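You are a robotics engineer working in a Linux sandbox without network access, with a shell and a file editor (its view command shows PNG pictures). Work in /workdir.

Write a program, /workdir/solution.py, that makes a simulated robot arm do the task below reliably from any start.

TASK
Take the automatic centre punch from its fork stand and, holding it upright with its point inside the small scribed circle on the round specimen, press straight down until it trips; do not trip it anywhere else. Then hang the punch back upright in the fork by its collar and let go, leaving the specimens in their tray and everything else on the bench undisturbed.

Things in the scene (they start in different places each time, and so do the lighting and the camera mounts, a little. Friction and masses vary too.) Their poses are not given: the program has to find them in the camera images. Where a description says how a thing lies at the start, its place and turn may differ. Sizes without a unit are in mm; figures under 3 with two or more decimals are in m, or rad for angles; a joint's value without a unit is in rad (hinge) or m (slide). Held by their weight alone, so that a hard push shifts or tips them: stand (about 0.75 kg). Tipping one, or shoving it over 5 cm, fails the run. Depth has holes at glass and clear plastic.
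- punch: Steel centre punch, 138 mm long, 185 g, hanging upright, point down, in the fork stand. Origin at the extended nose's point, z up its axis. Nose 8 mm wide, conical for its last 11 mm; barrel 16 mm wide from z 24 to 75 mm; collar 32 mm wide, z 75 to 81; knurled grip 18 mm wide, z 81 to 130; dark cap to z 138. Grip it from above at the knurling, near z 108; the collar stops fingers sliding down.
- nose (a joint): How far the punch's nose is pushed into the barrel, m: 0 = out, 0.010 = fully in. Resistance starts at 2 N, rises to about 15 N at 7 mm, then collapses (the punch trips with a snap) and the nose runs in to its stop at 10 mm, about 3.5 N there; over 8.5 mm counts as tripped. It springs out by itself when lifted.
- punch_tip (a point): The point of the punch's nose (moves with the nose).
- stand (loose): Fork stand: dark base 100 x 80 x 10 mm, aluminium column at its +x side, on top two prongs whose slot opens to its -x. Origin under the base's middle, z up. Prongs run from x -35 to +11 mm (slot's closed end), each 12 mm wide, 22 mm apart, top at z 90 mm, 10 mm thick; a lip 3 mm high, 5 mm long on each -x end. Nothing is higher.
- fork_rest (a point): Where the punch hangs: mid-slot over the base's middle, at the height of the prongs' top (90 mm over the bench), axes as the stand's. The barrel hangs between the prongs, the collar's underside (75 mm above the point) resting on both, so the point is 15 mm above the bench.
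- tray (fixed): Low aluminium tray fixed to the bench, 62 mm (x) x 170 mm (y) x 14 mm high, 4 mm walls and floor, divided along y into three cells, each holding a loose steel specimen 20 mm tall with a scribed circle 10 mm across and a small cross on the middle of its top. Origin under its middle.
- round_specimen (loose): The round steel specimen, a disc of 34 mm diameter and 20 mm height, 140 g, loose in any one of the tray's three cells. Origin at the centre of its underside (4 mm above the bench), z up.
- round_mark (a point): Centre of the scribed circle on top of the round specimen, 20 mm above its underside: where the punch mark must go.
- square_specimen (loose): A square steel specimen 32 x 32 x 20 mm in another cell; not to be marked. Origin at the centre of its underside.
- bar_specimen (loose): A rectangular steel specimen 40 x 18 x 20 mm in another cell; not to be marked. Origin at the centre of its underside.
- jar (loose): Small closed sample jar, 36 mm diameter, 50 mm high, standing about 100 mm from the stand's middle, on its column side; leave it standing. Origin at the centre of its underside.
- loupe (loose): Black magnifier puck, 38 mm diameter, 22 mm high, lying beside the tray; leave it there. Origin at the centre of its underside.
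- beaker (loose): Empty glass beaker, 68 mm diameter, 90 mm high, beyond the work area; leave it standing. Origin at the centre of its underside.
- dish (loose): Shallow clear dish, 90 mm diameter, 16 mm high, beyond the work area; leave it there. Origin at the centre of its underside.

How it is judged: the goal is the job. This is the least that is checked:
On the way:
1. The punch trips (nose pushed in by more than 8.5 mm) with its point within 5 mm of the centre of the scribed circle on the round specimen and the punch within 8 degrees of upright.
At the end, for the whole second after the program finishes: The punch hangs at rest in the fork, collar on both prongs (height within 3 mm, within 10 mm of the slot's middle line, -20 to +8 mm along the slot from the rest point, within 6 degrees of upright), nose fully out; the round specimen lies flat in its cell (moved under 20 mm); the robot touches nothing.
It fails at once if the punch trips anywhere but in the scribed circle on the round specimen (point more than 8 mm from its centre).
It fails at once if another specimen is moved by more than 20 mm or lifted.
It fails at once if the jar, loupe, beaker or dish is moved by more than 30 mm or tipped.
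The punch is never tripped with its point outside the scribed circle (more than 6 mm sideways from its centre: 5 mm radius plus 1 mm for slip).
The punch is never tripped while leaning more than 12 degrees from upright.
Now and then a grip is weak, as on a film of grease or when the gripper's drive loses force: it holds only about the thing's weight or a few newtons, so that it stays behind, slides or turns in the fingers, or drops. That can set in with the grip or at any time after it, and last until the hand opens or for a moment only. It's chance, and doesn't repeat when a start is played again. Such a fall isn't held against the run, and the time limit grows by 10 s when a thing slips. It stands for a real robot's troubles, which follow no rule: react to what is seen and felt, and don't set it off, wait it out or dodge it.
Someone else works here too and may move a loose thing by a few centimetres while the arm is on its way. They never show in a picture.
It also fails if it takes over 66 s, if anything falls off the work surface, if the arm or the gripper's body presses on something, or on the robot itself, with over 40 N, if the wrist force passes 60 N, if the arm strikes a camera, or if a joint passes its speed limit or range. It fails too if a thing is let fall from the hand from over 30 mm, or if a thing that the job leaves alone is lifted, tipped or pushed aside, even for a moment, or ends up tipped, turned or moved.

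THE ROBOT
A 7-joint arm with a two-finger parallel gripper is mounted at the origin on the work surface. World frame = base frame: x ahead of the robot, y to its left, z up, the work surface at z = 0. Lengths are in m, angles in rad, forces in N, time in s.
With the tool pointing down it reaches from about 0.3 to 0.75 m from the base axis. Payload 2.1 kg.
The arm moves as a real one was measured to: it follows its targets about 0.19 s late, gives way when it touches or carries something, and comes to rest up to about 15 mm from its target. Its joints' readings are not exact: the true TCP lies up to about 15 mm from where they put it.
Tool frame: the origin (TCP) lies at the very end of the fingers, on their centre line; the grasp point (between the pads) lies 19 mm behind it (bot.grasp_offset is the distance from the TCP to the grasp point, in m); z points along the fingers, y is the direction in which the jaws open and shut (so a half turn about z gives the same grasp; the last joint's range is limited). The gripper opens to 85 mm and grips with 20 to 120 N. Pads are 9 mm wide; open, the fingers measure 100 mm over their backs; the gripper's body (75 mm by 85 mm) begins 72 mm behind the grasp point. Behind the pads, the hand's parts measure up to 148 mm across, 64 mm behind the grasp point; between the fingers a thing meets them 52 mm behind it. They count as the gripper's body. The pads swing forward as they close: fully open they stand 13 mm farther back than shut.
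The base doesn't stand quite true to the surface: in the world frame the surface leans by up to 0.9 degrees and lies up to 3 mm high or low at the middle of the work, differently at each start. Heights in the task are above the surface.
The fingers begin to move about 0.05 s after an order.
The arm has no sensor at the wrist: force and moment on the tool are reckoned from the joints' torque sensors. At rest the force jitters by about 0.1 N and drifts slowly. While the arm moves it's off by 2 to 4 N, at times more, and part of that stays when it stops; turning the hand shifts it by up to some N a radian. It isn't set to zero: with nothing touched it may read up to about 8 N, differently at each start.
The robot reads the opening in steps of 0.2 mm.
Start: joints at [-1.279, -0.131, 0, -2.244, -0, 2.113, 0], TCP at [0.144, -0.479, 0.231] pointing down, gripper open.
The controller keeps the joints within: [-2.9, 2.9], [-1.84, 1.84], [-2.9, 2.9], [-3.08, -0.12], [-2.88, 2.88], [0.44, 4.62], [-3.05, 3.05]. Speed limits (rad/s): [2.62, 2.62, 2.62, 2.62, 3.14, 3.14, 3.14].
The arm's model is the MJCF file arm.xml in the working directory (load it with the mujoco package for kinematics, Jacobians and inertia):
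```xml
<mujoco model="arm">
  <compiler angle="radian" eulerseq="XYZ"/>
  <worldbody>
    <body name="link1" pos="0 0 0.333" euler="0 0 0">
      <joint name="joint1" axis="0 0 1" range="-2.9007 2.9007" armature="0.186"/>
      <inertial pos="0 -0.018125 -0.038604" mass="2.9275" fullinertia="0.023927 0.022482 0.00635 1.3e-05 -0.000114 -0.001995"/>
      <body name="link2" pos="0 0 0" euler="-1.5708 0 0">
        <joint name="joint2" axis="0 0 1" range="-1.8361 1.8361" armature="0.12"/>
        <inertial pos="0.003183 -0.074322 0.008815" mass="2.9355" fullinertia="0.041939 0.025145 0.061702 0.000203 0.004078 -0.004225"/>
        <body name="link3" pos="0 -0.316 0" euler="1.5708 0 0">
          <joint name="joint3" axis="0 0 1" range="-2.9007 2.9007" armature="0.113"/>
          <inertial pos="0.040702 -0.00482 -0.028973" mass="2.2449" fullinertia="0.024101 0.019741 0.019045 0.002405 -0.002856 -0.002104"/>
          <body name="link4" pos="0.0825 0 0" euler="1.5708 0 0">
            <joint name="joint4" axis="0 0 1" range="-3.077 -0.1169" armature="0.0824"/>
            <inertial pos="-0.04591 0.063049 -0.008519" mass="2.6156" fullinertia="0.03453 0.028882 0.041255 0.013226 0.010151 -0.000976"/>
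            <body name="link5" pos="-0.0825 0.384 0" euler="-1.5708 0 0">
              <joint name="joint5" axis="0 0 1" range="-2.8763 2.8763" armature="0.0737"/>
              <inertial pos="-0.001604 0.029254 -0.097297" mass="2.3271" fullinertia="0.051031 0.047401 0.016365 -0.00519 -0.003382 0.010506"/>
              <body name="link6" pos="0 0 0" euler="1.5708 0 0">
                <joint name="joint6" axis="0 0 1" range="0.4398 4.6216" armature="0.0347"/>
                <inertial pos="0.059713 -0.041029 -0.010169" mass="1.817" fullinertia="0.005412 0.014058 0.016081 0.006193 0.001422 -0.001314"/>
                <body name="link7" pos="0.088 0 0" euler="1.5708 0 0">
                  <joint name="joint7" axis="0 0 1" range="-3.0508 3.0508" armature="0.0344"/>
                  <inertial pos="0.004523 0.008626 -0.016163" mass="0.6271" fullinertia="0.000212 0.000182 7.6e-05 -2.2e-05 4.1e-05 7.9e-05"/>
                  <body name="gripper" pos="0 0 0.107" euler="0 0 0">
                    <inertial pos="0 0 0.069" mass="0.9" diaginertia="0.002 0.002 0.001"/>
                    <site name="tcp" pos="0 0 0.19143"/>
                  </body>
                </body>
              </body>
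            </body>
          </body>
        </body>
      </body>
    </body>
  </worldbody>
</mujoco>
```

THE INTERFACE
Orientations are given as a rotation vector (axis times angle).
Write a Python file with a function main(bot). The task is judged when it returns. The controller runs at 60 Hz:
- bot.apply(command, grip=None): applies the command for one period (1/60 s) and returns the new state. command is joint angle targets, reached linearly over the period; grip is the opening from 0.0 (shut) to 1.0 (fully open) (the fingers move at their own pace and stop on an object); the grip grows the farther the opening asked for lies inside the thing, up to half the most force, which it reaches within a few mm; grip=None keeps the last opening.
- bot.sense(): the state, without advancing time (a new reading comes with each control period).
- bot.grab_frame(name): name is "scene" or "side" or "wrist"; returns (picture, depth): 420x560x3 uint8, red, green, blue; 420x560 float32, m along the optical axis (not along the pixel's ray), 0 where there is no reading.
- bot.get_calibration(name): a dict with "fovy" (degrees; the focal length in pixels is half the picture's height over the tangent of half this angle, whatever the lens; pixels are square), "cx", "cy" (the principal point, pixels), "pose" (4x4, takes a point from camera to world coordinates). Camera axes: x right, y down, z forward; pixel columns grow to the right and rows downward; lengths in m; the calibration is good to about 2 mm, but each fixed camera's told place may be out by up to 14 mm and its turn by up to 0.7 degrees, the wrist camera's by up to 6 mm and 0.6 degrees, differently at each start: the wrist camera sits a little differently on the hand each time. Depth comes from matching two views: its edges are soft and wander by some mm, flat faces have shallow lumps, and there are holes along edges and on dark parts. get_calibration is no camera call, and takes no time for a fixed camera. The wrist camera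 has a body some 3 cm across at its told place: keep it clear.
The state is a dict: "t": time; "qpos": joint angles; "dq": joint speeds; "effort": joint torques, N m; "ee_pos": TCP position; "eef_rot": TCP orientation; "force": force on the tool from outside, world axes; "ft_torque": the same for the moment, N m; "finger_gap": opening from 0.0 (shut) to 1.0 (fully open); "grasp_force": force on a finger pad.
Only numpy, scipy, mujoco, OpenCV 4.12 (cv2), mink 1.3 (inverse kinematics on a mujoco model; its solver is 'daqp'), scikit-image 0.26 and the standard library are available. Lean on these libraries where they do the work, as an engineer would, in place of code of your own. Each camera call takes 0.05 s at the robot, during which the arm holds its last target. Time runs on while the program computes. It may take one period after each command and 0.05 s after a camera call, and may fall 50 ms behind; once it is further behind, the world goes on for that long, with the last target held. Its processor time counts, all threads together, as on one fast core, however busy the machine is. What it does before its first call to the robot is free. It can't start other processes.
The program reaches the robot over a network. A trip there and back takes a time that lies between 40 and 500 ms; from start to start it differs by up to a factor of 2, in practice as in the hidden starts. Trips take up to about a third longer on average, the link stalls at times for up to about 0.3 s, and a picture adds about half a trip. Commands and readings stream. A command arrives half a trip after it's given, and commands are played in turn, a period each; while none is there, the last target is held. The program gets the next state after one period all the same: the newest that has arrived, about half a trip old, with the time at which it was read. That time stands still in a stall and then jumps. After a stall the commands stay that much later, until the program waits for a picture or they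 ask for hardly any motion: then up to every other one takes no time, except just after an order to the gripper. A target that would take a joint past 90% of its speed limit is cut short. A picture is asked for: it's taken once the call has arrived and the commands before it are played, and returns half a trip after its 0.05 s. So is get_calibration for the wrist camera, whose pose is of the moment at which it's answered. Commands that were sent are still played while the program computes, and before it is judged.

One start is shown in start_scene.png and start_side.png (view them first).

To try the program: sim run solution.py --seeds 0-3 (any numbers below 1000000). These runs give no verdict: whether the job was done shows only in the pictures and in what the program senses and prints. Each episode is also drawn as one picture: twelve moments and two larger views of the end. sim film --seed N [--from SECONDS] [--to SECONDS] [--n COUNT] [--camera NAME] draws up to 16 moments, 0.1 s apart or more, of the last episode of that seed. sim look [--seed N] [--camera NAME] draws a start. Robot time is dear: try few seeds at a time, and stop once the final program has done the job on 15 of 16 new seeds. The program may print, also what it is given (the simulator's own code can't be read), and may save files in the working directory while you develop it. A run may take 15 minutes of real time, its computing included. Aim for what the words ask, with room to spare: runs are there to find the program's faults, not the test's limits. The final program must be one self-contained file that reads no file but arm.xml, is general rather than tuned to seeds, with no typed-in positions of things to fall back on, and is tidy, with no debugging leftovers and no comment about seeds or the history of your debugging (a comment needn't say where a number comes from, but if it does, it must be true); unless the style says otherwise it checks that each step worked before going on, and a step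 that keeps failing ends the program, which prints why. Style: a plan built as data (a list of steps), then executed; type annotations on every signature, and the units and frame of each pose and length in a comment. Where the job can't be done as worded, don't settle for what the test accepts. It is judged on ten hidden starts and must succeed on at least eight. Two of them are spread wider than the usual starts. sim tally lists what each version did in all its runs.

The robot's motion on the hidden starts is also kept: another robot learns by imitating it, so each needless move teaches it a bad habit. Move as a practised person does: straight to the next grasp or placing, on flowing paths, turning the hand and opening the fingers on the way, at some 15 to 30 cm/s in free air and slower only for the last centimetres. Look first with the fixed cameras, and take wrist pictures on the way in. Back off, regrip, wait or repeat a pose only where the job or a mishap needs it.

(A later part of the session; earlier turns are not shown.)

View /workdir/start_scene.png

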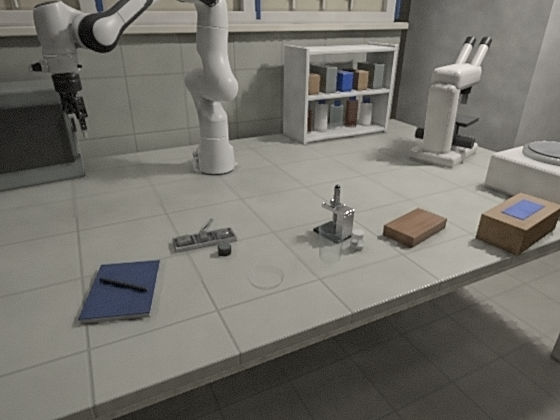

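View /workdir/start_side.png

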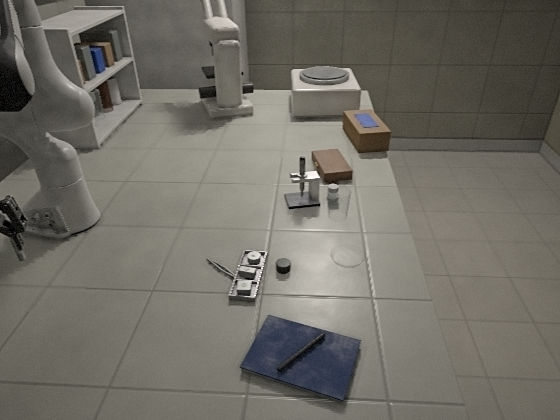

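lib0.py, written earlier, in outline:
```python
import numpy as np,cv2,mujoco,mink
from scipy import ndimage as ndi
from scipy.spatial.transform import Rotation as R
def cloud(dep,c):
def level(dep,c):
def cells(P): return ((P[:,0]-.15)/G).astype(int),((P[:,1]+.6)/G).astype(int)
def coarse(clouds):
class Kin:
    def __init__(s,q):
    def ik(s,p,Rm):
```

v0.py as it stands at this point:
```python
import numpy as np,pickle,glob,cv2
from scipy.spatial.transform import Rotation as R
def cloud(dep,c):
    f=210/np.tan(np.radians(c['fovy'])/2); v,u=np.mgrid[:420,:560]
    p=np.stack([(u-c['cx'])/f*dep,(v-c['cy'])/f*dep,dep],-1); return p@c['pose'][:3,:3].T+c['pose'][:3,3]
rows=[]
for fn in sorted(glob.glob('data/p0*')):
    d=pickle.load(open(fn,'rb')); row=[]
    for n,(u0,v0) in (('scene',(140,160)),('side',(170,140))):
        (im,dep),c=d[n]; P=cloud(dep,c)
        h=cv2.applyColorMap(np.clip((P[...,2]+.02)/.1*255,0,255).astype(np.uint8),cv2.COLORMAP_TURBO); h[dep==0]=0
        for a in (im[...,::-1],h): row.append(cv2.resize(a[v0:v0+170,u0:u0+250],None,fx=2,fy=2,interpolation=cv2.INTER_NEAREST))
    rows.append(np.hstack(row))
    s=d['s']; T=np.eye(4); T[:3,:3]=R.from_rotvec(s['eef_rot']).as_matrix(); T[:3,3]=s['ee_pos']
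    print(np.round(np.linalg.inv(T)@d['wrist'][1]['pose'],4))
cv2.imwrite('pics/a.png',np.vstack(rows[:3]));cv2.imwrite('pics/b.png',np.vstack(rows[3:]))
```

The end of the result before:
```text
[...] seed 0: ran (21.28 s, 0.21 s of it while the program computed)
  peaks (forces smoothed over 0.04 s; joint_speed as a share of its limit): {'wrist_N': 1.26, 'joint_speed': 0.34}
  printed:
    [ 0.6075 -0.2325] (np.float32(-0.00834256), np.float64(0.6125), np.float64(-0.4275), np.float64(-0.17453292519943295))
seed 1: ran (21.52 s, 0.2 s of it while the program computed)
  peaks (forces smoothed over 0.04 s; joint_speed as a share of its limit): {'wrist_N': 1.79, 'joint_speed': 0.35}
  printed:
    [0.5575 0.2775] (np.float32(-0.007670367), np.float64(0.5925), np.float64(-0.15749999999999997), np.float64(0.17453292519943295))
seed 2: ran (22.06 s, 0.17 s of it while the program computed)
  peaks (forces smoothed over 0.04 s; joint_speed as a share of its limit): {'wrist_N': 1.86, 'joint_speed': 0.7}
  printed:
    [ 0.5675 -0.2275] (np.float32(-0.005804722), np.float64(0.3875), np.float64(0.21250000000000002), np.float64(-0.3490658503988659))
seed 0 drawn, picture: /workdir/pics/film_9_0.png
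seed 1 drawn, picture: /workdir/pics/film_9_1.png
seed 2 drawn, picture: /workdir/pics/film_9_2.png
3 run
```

```bash
cd /workdir; cat > v2.py <<'E'
from lib0 import *
import pickle,glob
rows=[]
for fn in sorted(glob.glob('data/p1*'))[1:] + sorted(glob.glob('data/p1*'))[:1]:
    F,log,pics=pickle.load(open(fn,'rb')); print(fn)
    r=[];r2=[]
    for t,(im,dep),s,c,n in [pics[i] for i in (2,3,4,6)]:
        P=cloud(dep,c); h=cv2.applyColorMap((np.sqrt(np.clip((P[...,2]+.01)/.2,0,1))*255).astype(np.uint8),cv2.COLORMAP_TURBO); h[dep==0]=0
        r.append(im[...,::-1]); r2.append(h)
    rows+=[np.hstack(r),np.hstack(r2)]
cv2.imwrite('pics/a.png',np.vstack(rows[:4]))
import matplotlib; matplotlib.use('Agg'); import matplotlib.pyplot as plt
E
python v2.py
```

View /workdir/pics/a.png

```text
data/p1_-0.232.pkl
data/p1_0.278.pkl
data/p1_-0.227.pkl
Traceback (most recent call last):
  File "/workdir/v2.py", line 12, in <module>
    import matplotlib; matplotlib.use('Agg'); import matplotlib.pyplot as plt
    ^^^^^^^^^^^^^^^^^
ModuleNotFoundError: No module named 'matplotlib'
```

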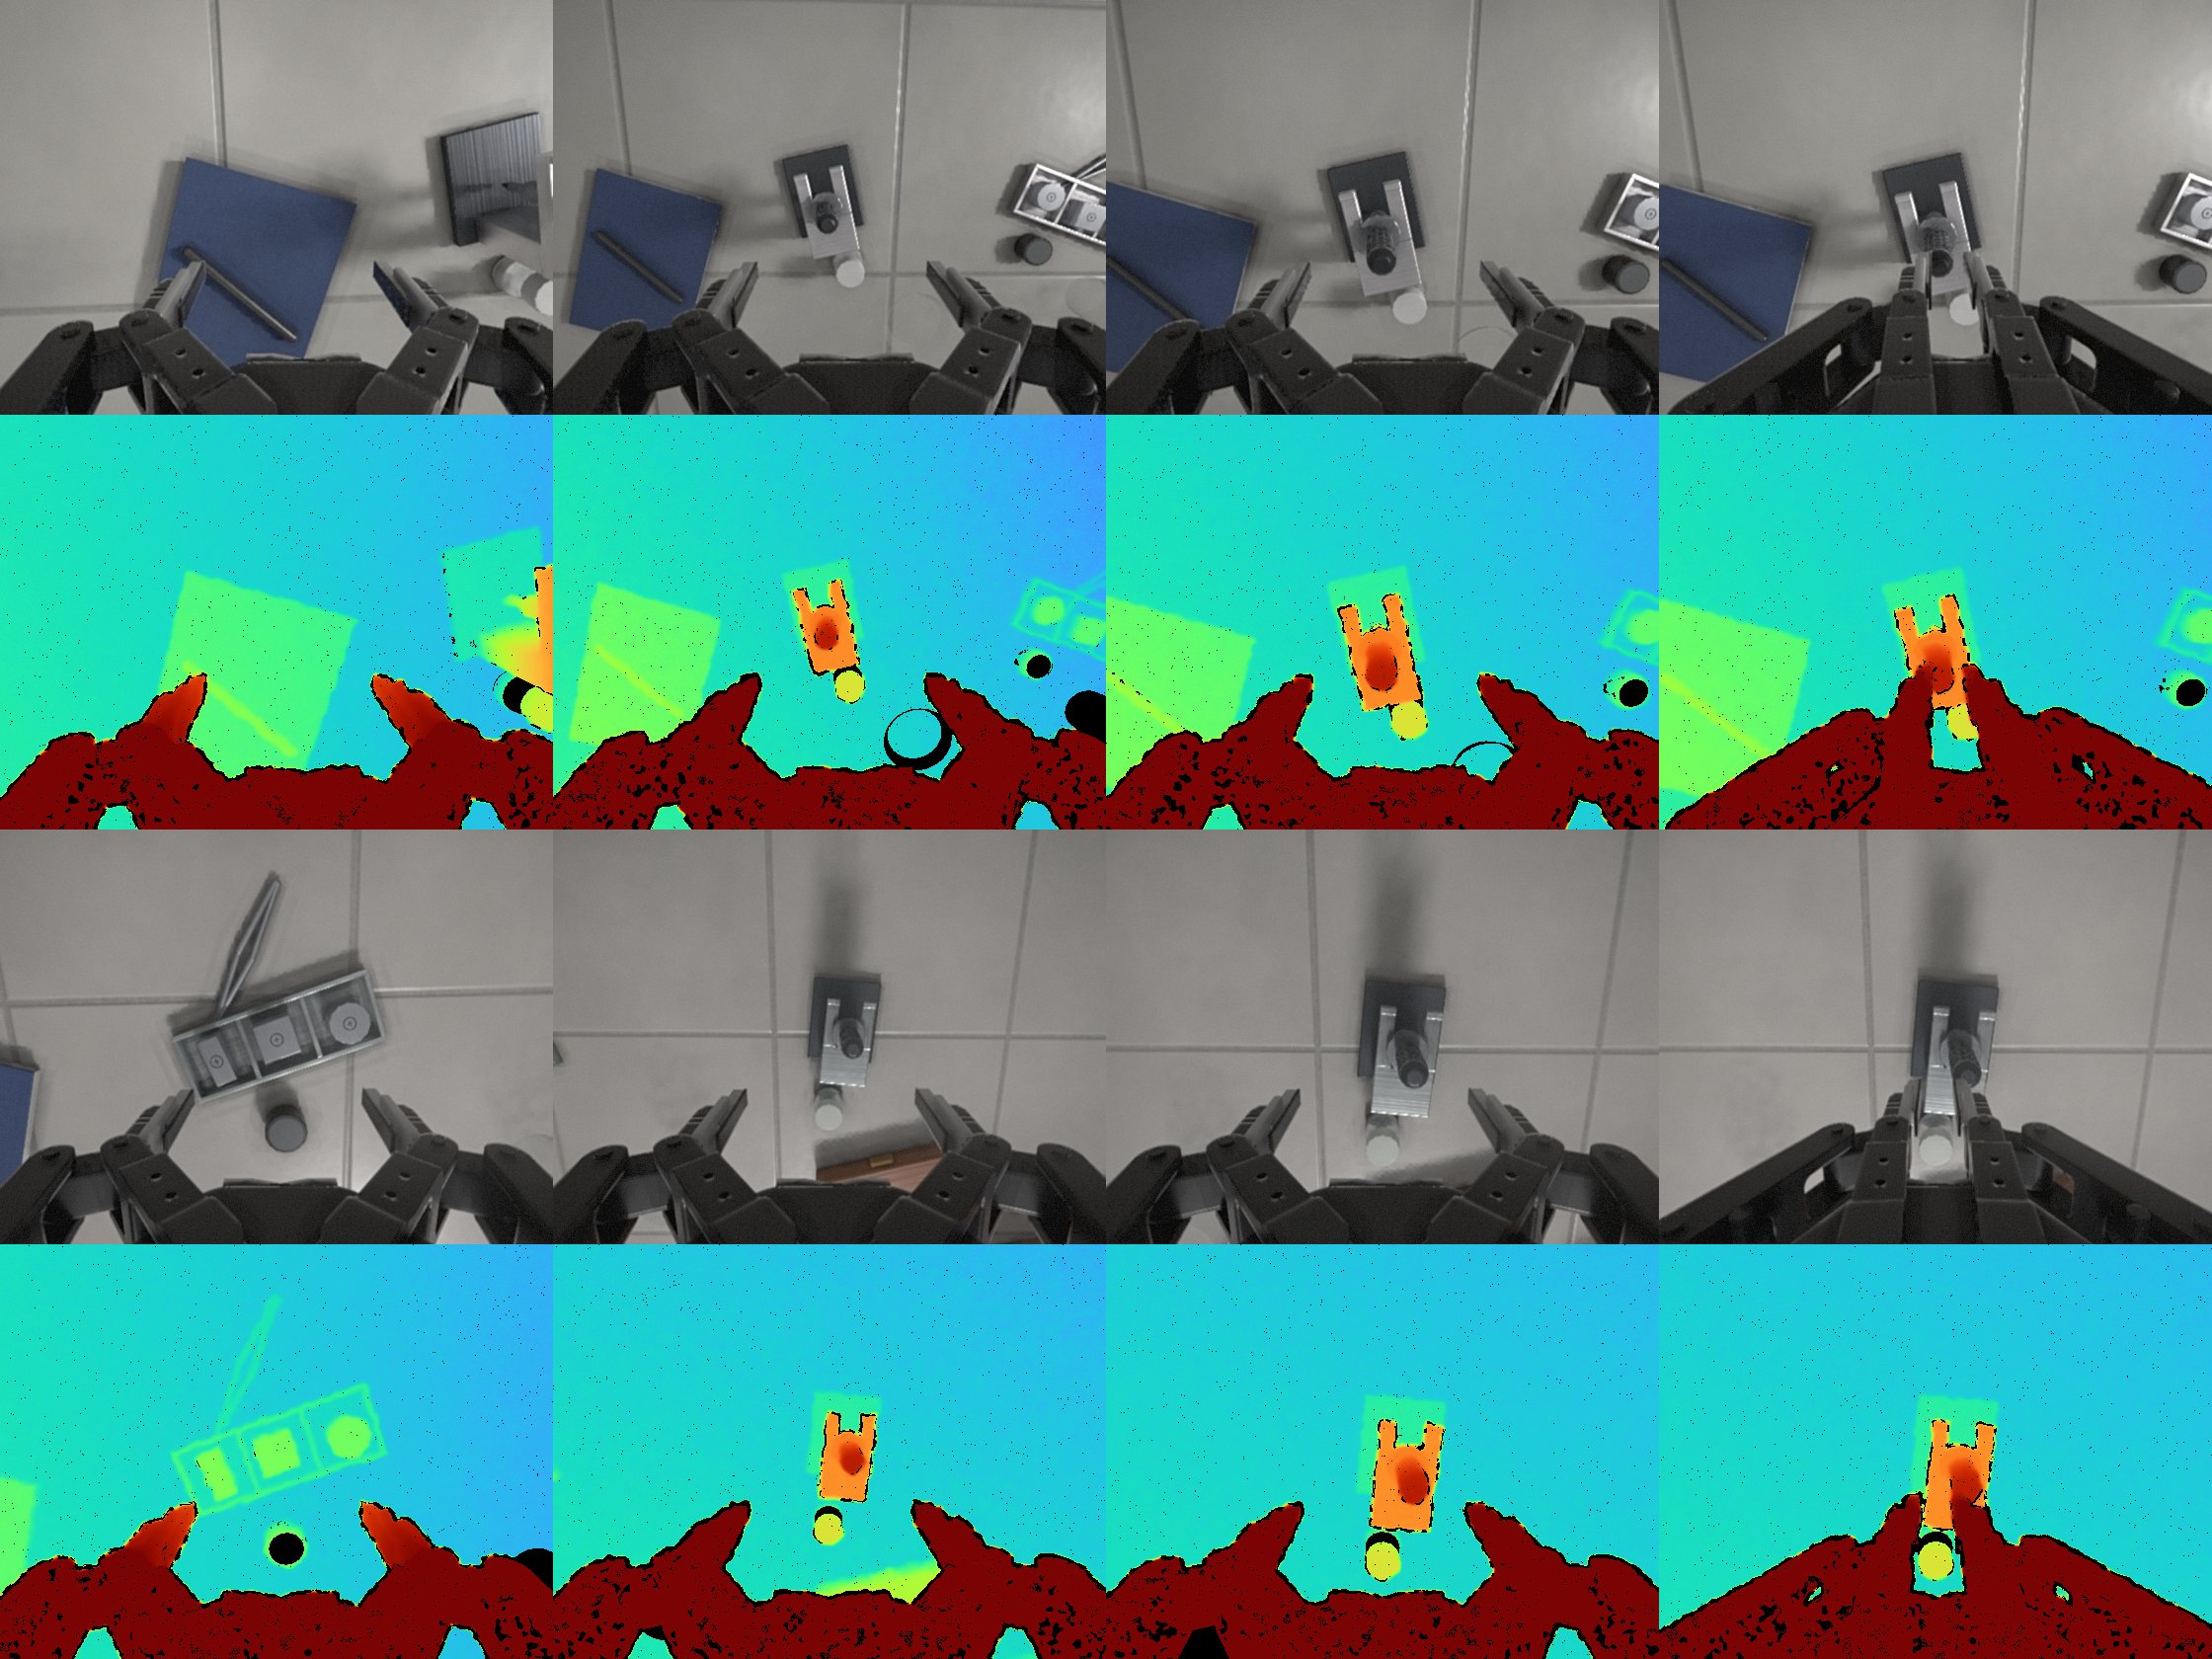

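```bash
cd /workdir; cat > plot.py <<'E'
import numpy as np,cv2
def plot(panels,fn,W=1800,Hh=220):
    out=[]
    cols=[(0,0,220),(0,150,0),(220,0,0),(0,150,200),(200,0,200),(150,150,0),(0,0,0)]
    for title,t,Y in panels:
        Y=np.asarray(Y,float).reshape(len(t),-1); im=np.full((Hh,W,3),255,np.uint8); lo,hi=np.nanmin(Y),np.nanmax(Y)+1e-9; t=np.asarray(t)
        fx=lambda t_:(60+(t_-t[0])/(t[-1]-t[0])*(W-70)); fy=lambda y:(Hh-15-(y-lo)/(hi-lo)*(Hh-30))
        for x in range(int(t[0])+1,int(t[-1])+1): cv2.line(im,(int(fx(x)),0),(int(fx(x)),Hh),(225,)*3); cv2.putText(im,str(x),(int(fx(x)),Hh-2),0,.4,(0,0,0))
        for y in np.linspace(lo,hi,5): cv2.line(im,(60,int(fy(y))),(W,int(fy(y))),(225,)*3); cv2.putText(im,'%.3g'%y,(0,int(fy(y))),0,.4,(0,0,0))
        if lo<0<hi: cv2.line(im,(60,int(fy(0))),(W,int(fy(0))),(120,)*3)
        for k in range(Y.shape[1]): cv2.polylines(im,[np.c_[fx(t),fy(Y[:,k])].astype(np.int32)],False,cols[k%7],1,cv2.LINE_AA)
        cv2.putText(im,title,(70,14),0,.5,(0,0,0)); out.append(im)
    cv2.imwrite(fn,np.vstack(out))
E
cat > v3.py <<'E'
from lib0 import *
from plot import plot
import pickle,glob
pan=[]
for fn in sorted(glob.glob('data/p1*')):
    F,log,pics=pickle.load(open(fn,'rb')); print(fn)
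    t=np.arange(len(log))/60; Q=np.array([l[0] for l in log]); q=np.array([l[2]['qpos'] for l in log]); P=np.array([l[1] for l in log]); p=np.array([l[2]['ee_pos'] for l in log])
    for tag,_,s,c,n in pics[1:]: print(tag,((s['qpos']-Q[n-1])*1000).round(1),((s['ee_pos']-P[n-1])*1000).round(1),s['force'].round(1),s['finger_gap'])
    k=int(9.5*60)
    pan+=[('p-P mm',t,np.clip((p-P)*1000,-20,20)),('late p,P',t[k+120:],np.c_[p-P[-1],P-P[-1]][k+120:]*1000),('F',t,[l[2]['force'] for l in log])]
plot(pan,'pics/a.png')
r=[]
for fn in sorted(glob.glob('data/p1*')):
    F,log,pics=pickle.load(open(fn,'rb'))
    r.append(np.hstack([cv2.resize(pics[i][1][0][130:340,170:390,::-1],None,fx=3,fy=3,interpolation=cv2.INTER_CUBIC) for i in (2,4,5)]))
cv2.imwrite('pics/b.png',np.vstack(r))
E
python v3.py
```

View /workdir/pics/a.png

View /workdir/pics/b.png

```text
data/p1_-0.227.pkl
tray.2 [-16.8  -5.   13.4 -10.3  10.4  -4.4  -5.7] [-4.6 -2.8 -2.7] [-0.1 -0.3 -0.7] 1.000983606557377
tray.12 [-16.5   7.7  13.5   9.4  10.4 -19.   -5.7] [-1.8 -1.4 -1.3] [-1.5  1.4  0.3] 1.000983606557377
st.24 [ 11.7  -6.1 -10.8 -20.4   4.5  23.9  13.8] [ 0.2  1.5 -3.8] [-2.  -0.3 -2.2] 1.000983606557377
st.17 [ 11.7  11.5 -10.7  14.4   4.5 -18.7  13.7] [-0.4  1.5 -2. ] [-0.8  0.8 -0. ] 1.000983606557377
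st.17g [ 8.3 19.3 -6.8 13.8  4.5 -9.5 17. ] [ 0.9  1.4 -6.1] [ 0.1  2.3 -1.5] 0.4491334894613583
st.17g [ 8.2 19.3 -6.8 13.8  4.5 -9.5 17. ] [ 0.9  1.4 -6.1] [ 0.1  2.3 -1.7] 0.19939110070257612
data/p1_-0.232.pkl
tray.2 [ -7.9 -15.2  11.7 -33.4   0.   24.9  18.4] [-0.1  2.3 -2.5] [-7.2 -1.  -3.1] 1.000983606557377
tray.12 [ -7.9  13.4  11.6  17.9  -0.  -17.5  18.1] [ 0.2  2.4 -3.1] [-6.8 -2.4 -0.9] 1.000983606557377
st.24 [ -9.8  29.9   9.5  35.7   0.  -23.3 -13.7] [ 3.4 -1.5 -4.1] [-5.5 -2.5 -1.6] 1.000983606557377
st.17 [ -9.8  11.6   9.5  15.    0.  -18.7 -13.7] [-0.9  0.3 -2.1] [-6.9 -1.5 -1. ] 1.000983606557377
st.17g [  0.6  19.4   1.3  15.   -0.  -10.1  -3.1] [ 0.8  1.  -6.3] [-6.5 -1.6 -3.3] 0.4491334894613583
st.17g [  0.6  19.4   1.4  15.   -0.  -10.1  -3.1] [ 0.8  1.  -6.3] [-6.4 -1.6 -3.3] 0.19939110070257612
data/p1_0.278.pkl
tray.2 [-13.4  -8.9  14.2 -22.8   0.   23.9  17.9] [-1.1  1.  -2.9] [ 0.7  5.  -1. ] 1.000983606557377
tray.12 [-13.5  11.4  14.2  13.5  -0.  -17.7  17.7] [-0.9  1.2 -2.7] [1.1 4.1 1.8] 1.000983606557377
st.24 [-12.7  -9.5   9.8 -20.2   0.   10.5 -12.6] [-2.7 -3.3 -2.8] [ 0.3  4.  -0.1] 1.000983606557377
st.17 [-12.7  10.9   9.8  13.9   0.  -19.5 -12.6] [-0.5 -2.  -2.1] [2.6 3.6 0.1] 1.000983606557377
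st.17g [ -3.9  23.8   3.7  22.9   0.  -13.9  -7.3] [ 2.1  1.  -5.3] [ 0.8  4.3 -1.4] 0.4491334894613583
st.17g [ -3.9  23.8   3.7  22.9   0.  -13.9  -7.3] [ 2.   1.1 -5.2] [ 0.8  3.9 -1.4] 0.19939110070257612
```

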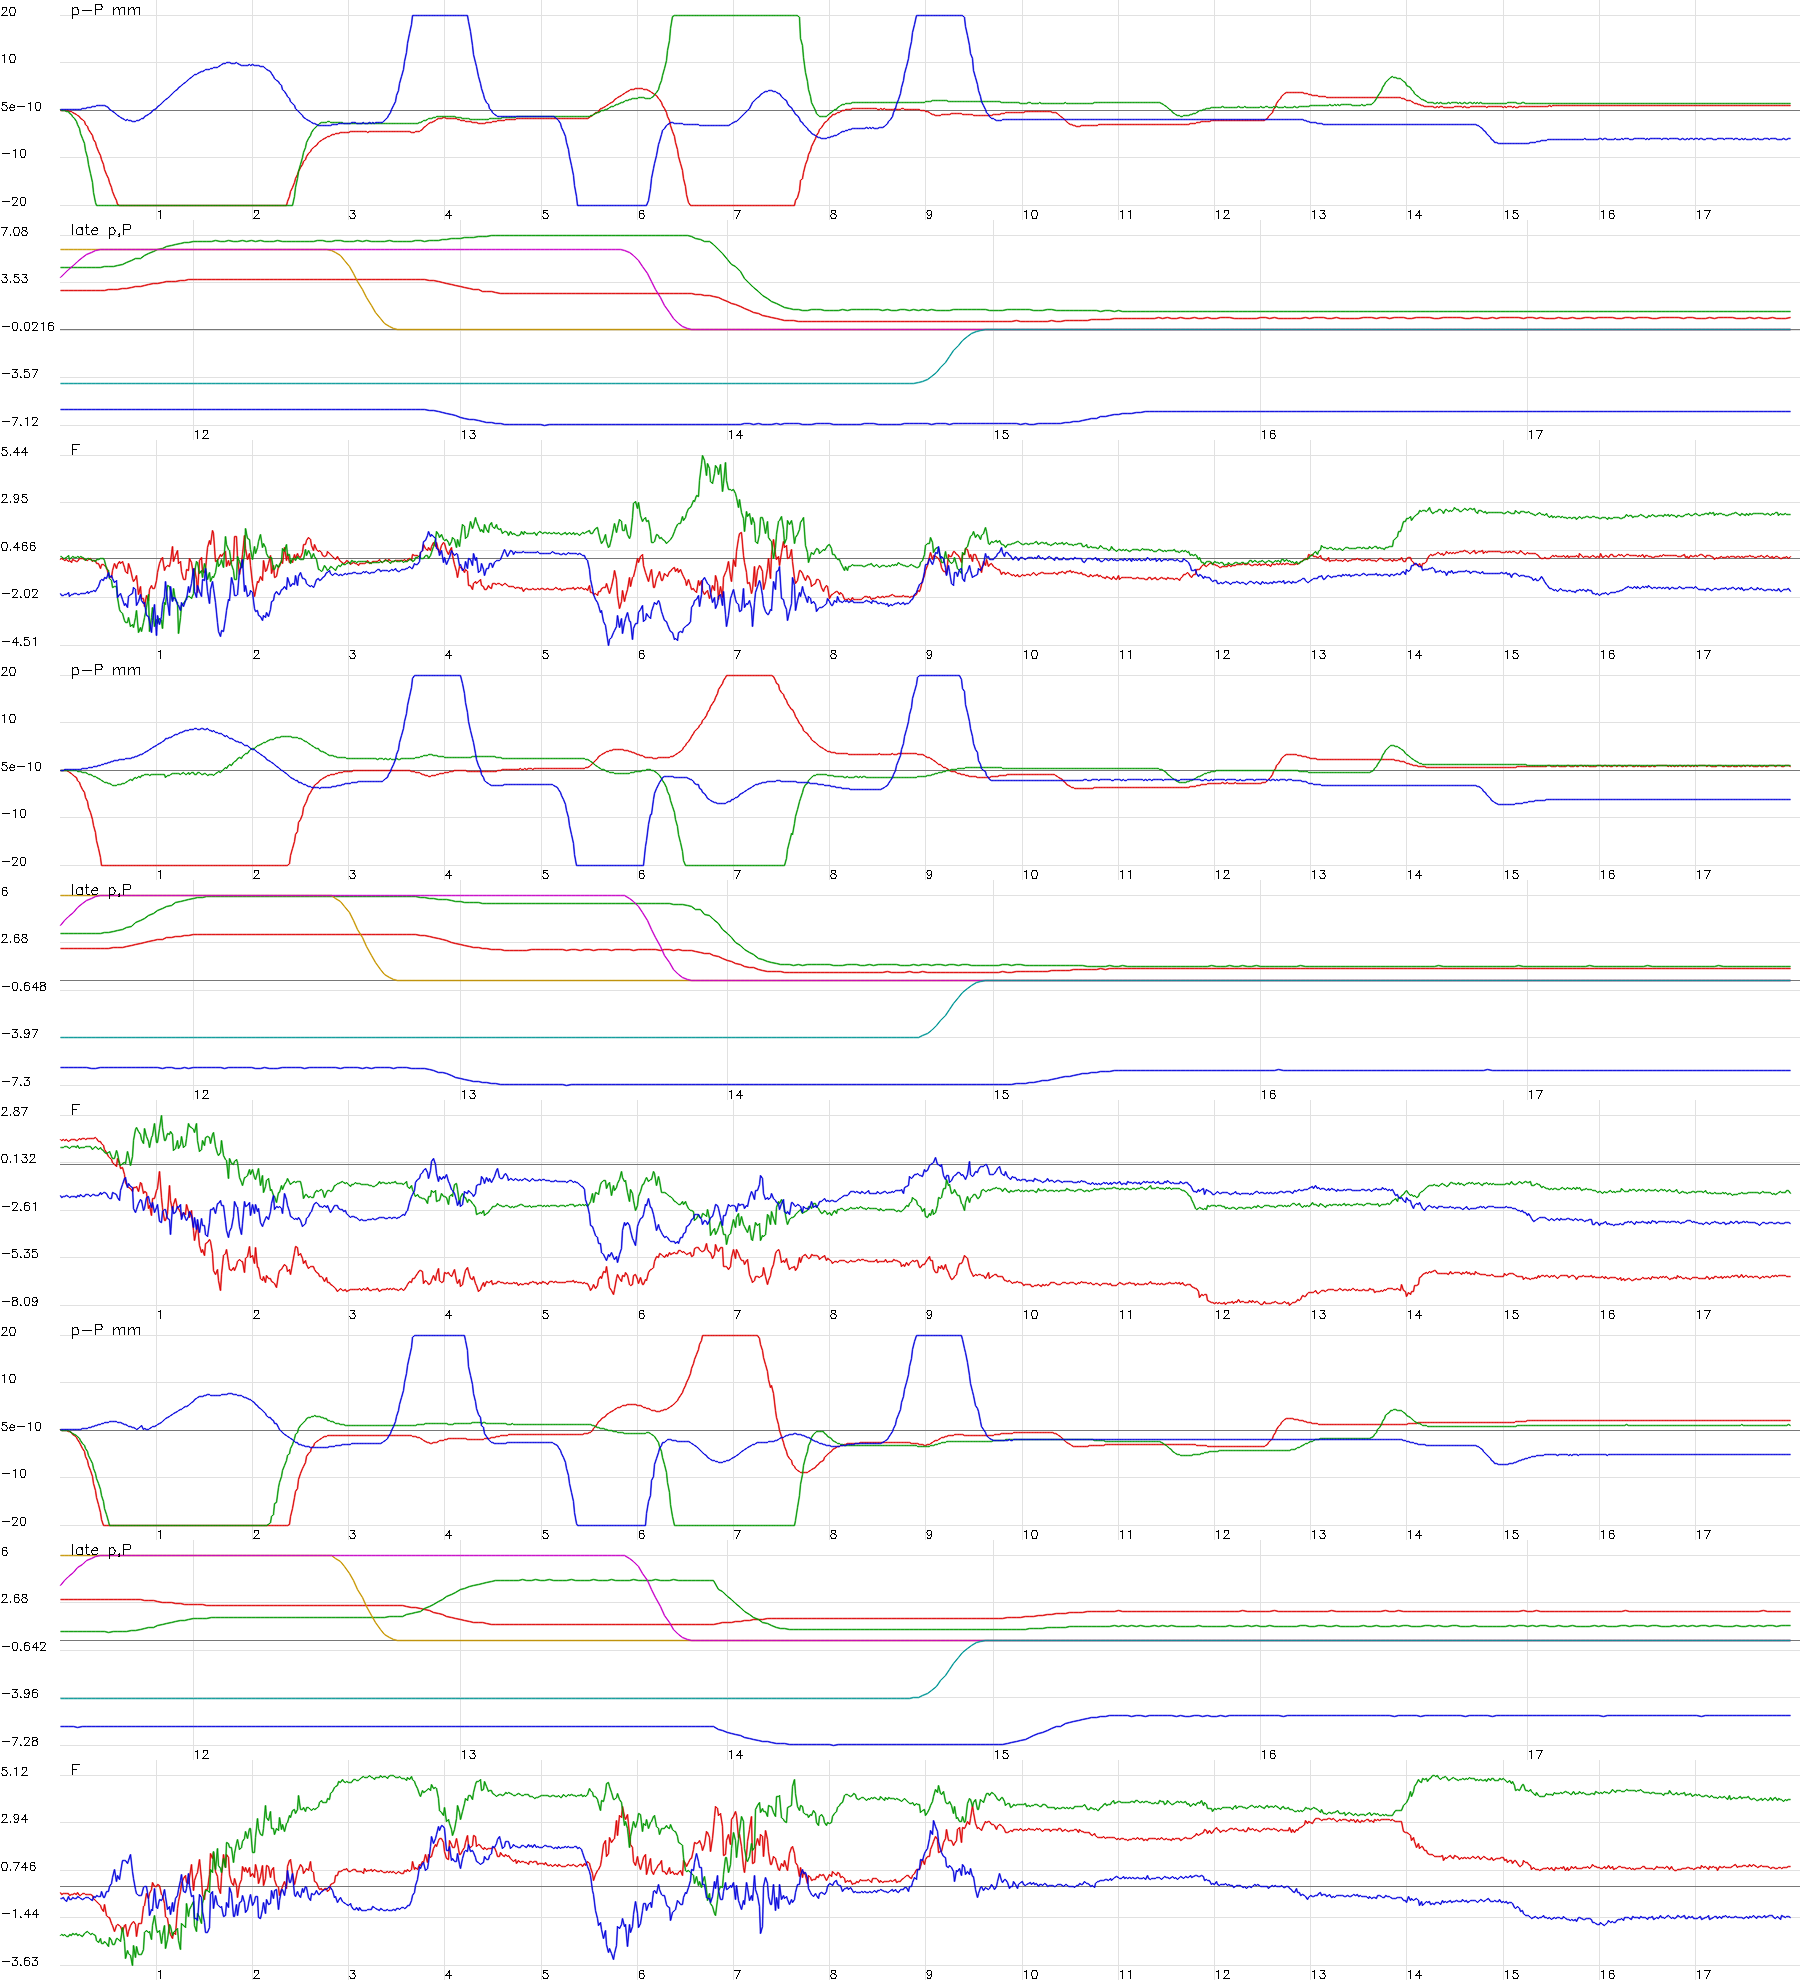

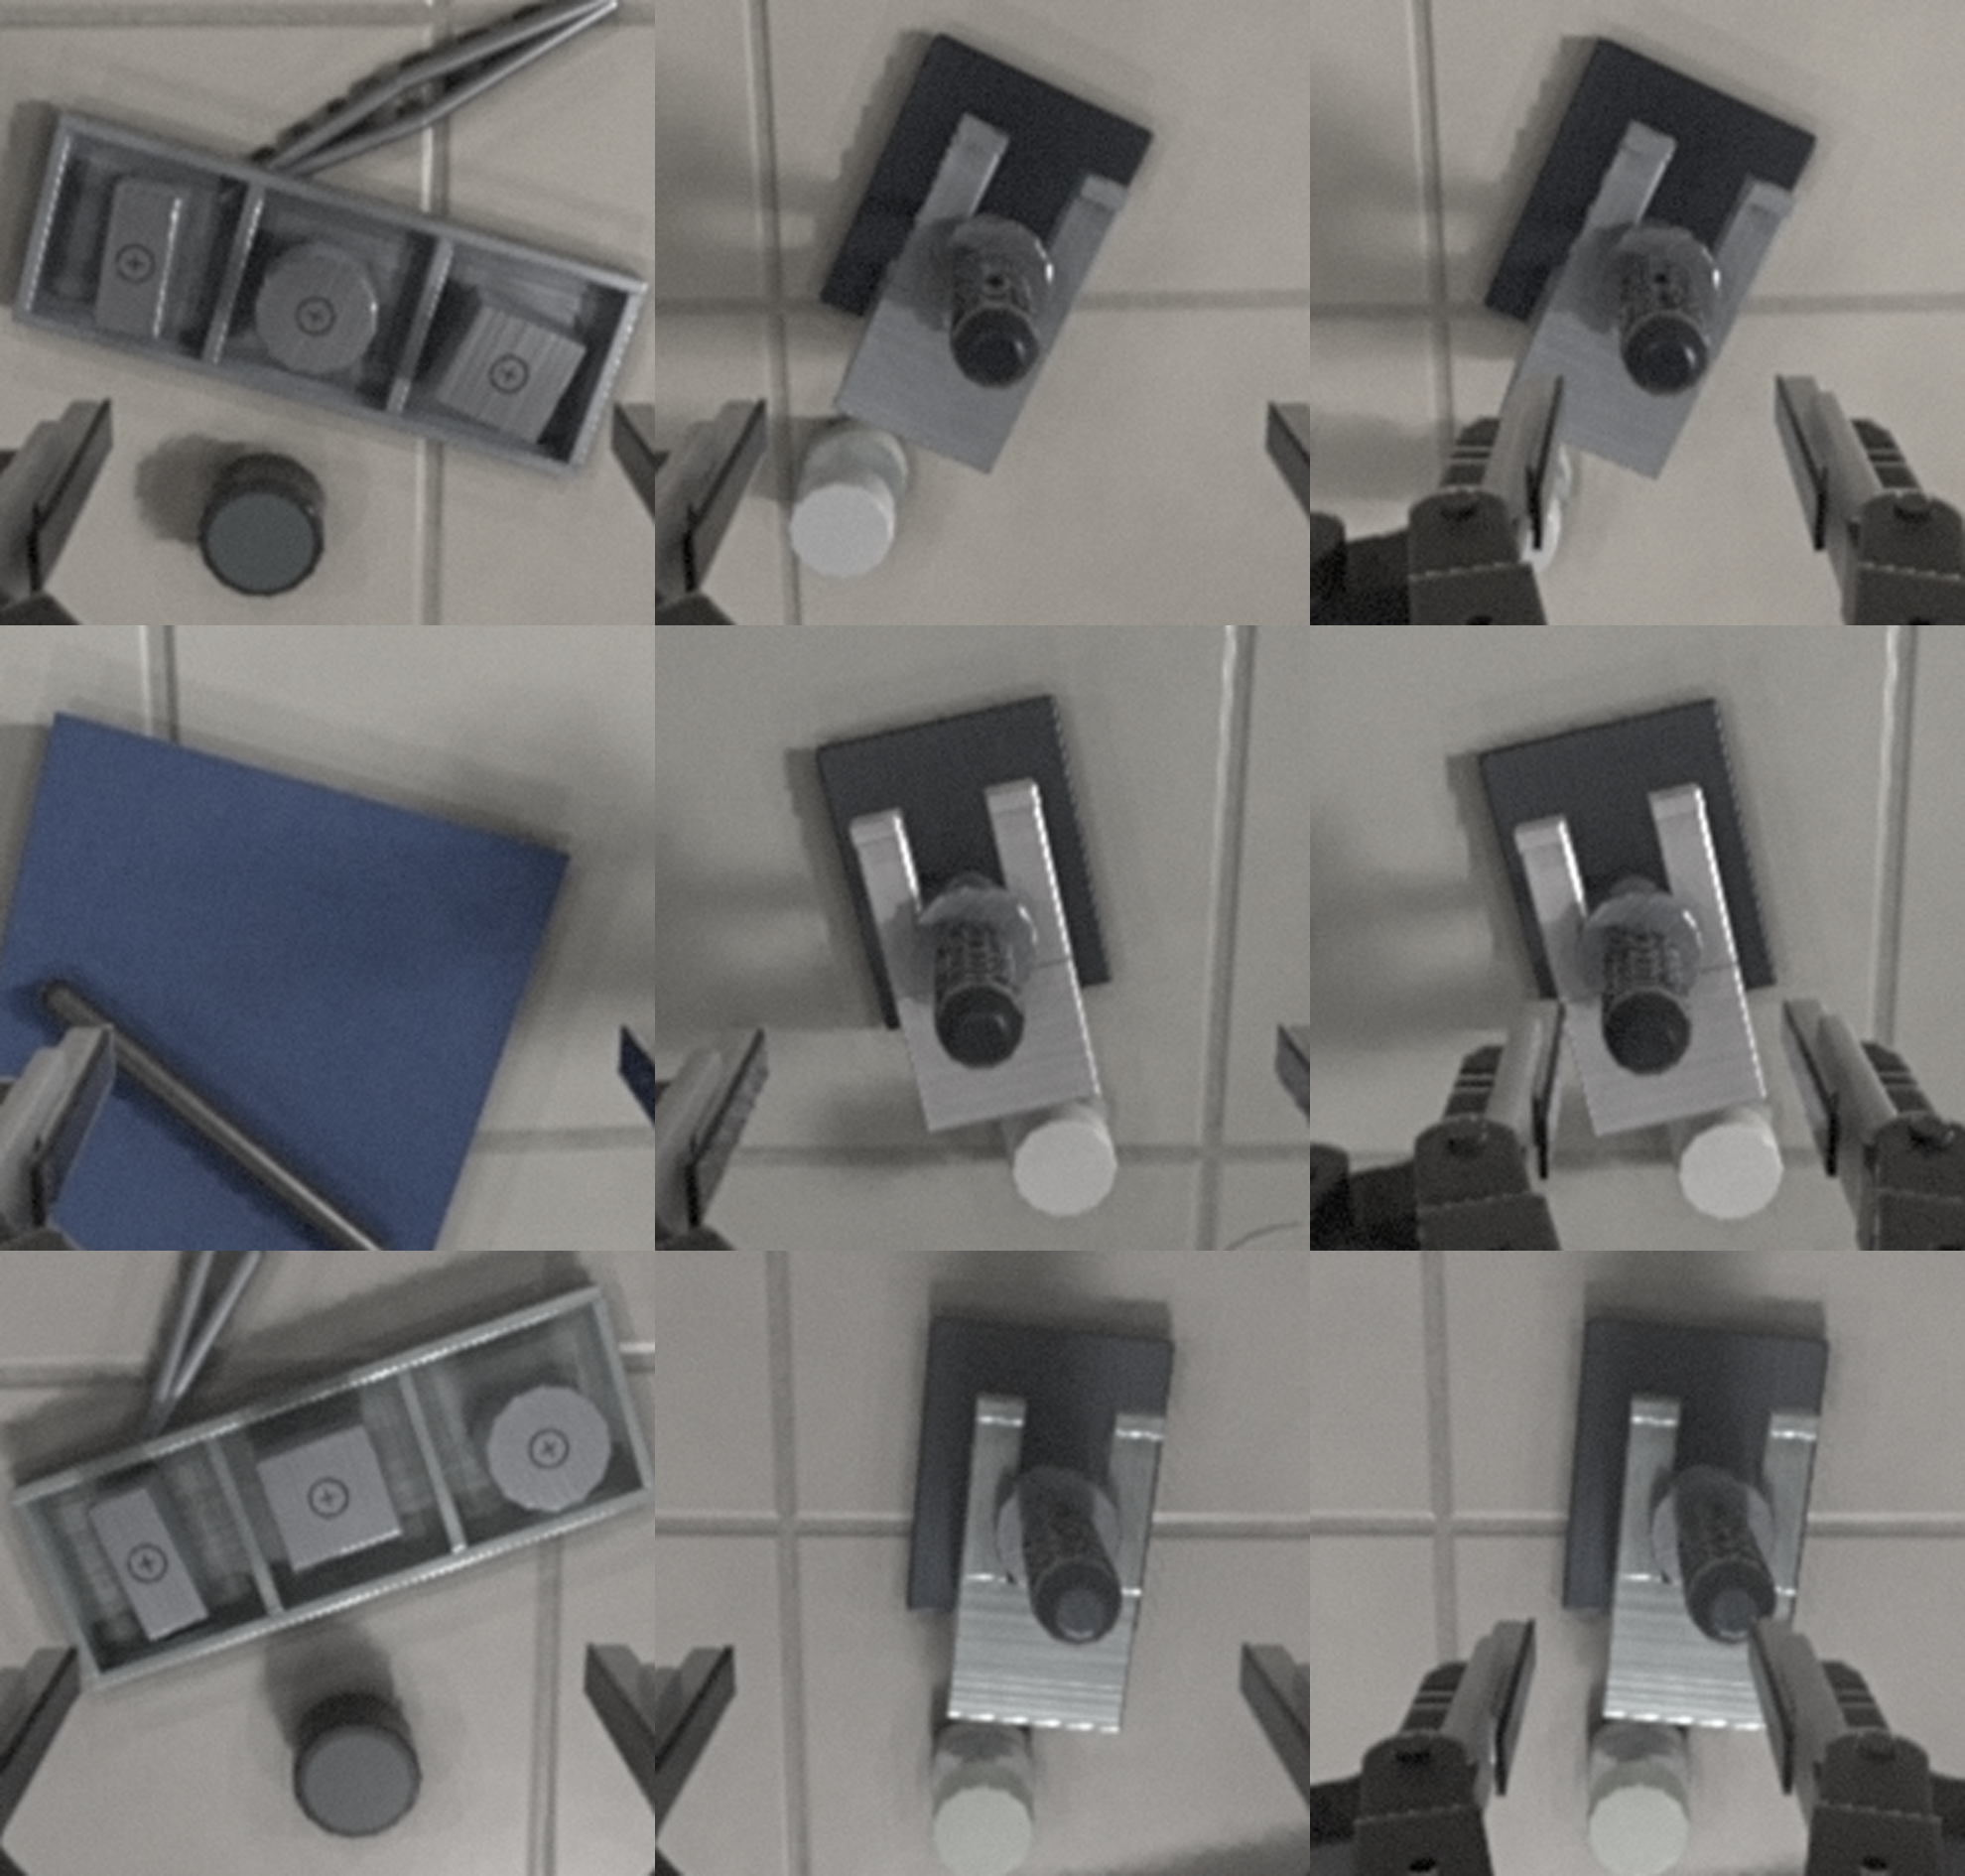

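```bash
cd /workdir; cat > sysid.py <<'E'
from lib0 import *
from plot import plot
import pickle,glob
from scipy.signal import savgol_filter as sg
m=mujoco.MjModel.from_xml_path('arm.xml'); m.opt.gravity[:]=0; d=mujoco.MjData(m)
def build(fn,dl):
    F,log,pics=pickle.load(open(fn,'rb')); cuts=sorted(set(p[4] for p in pics)); A=[];b=[]
    for a,e in zip(cuts[:-1],cuts[1:]):
        L=log[a:e]; ts=np.array([l[2]['t'] for l in L]); Q=np.array([l[0] for l in L]); q=np.array([l[2]['qpos'] for l in L]); dq=np.array([l[2]['dq'] for l in L])
        off=np.median(ts-np.arange(len(L))/60); tt=np.arange(len(L))/60+off
        if (abs(ts-tt)>.03).mean()>.15: continue
        tu,iu=np.unique(ts,return_index=True)
        q=np.array([np.interp(tt,tu,q[iu,j]) for j in range(7)]).T; dq=np.array([np.interp(tt,tu,dq[iu,j]) for j in range(7)]).T
        Q=np.array([np.interp(tt-dl,tt,Q[:,j]) for j in range(7)]).T
        ddq=sg(dq,9,2,deriv=1,delta=1/60,axis=0); dq=sg(dq,9,2,axis=0)
        for i in range(5,len(L)-5,2):
            d.qpos[:]=q[i]; d.qvel[:]=dq[i]; mujoco.mj_forward(m,d); M=np.zeros((7,7)); mujoco.mj_fullM(m,M,d.qM) if hasattr(d,'qM') else mujoco.mj_fullM(m,d,M)
            tau=M@ddq[i]+d.qfrc_bias; Jp=np.zeros((3,7)); Jr=np.zeros((3,7)); mujoco.mj_jacBody(m,d,Jp,Jr,m.body('gripper').id)
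            e_=Q[i]-q[i]
            X=np.c_[np.diag(e_),Jp.T@Jp@e_,Jr.T@Jr@e_,-np.diag(dq[i]),-Jp.T@Jp@dq[i],-Jr.T@Jr@dq[i],-np.diag(np.sign(dq[i])),np.eye(7)]
            k=abs(dq[i])>.02; A.append(X[k]); b.append(tau[k])
    return np.vstack(A),np.concatenate(b)
np.set_printoptions(precision=2,suppress=True,linewidth=200)
for fn in sorted(glob.glob('data/p1*')):
    F,log,pics=pickle.load(open(fn,'rb')); print(fn,np.diff([l[2]['t'] for l in log[:25]])*60)
    for dl in np.arange(.03,.26,.02):
        A,b=build(fn,dl)
        k=np.array([40,30,50,25,35,25,10]); 
        y=b-A[:,:7]@k; x,*_=np.linalg.lstsq(A[:,7:],y,rcond=None); print('%.2f %.3f'%(dl,(A[:,7:]@x-y).std()),x[:2],x[2:9],x[9:11],x[11:18],x[18:])
E
python sysid.py
```

```text
data/p1_-0.227.pkl [1.  1.5 1.  1.  1.  1.  1.  1.  1.  1.  1.  1.  1.  1.  1.  0.5 1.  0.5 1.  2.  1.  1.  1.  1. ]
Traceback (most recent call last):
  File "/workdir/sysid.py", line 27, in <module>
    A,b=build(fn,dl)
        ~~~~~^^^^^^^
  File "/workdir/sysid.py", line 17, in build
    d.qpos[:]=q[i]; d.qvel[:]=dq[i]; mujoco.mj_forward(m,d); M=np.zeros((7,7)); mujoco.mj_fullM(m,M,d.qM) if hasattr(d,'qM') else mujoco.mj_fullM(m,d,M)
                                                                                ~~~~~~~~~~~~~~~^^^^^^^^^^
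TypeError: mj_fullM(): incompatible function arguments. The following argument types are supported:
    1. (m: mujoco._structs.MjModel, d: mujoco._structs.MjData, dst: typing.Annotated[numpy.typing.NDArray[numpy.float64], "[m, n]", "flags.writeable", "flags.c_contiguous"]) -> None

Invoked with: <mujoco._structs.MjModel object at 0x7fed89757530>, array([[0., 0., 0., 0., 0., 0., 0.],
       [0., 0., 0., 0., 0., 0., 0.],
       [0., 0., 0., 0., 0., 0., 0.],
       [0., 0., 0., 0., 0., 0., 0.],
       [0., 0., 0., 0., 0., 0., 0.],
       [0., 0., 0., 0., 0., 0., 0.],
       [0., 0., 0., 0., 0., 0., 0.]]), array([ 1.42,  2.1 , -0.01,  1.43, -0.01,  1.25,  1.22, -0.02, -0.97, -0.02,  0.11,  0.02,  0.02, -0.01,  0.02,  0.1 ,  0.  ,  0.19, -0.  , -0.13, -0.  ,  0.04,  0.  ,  0.  , -0.  , -0.  , -0.  ,
       -0.  ])
```

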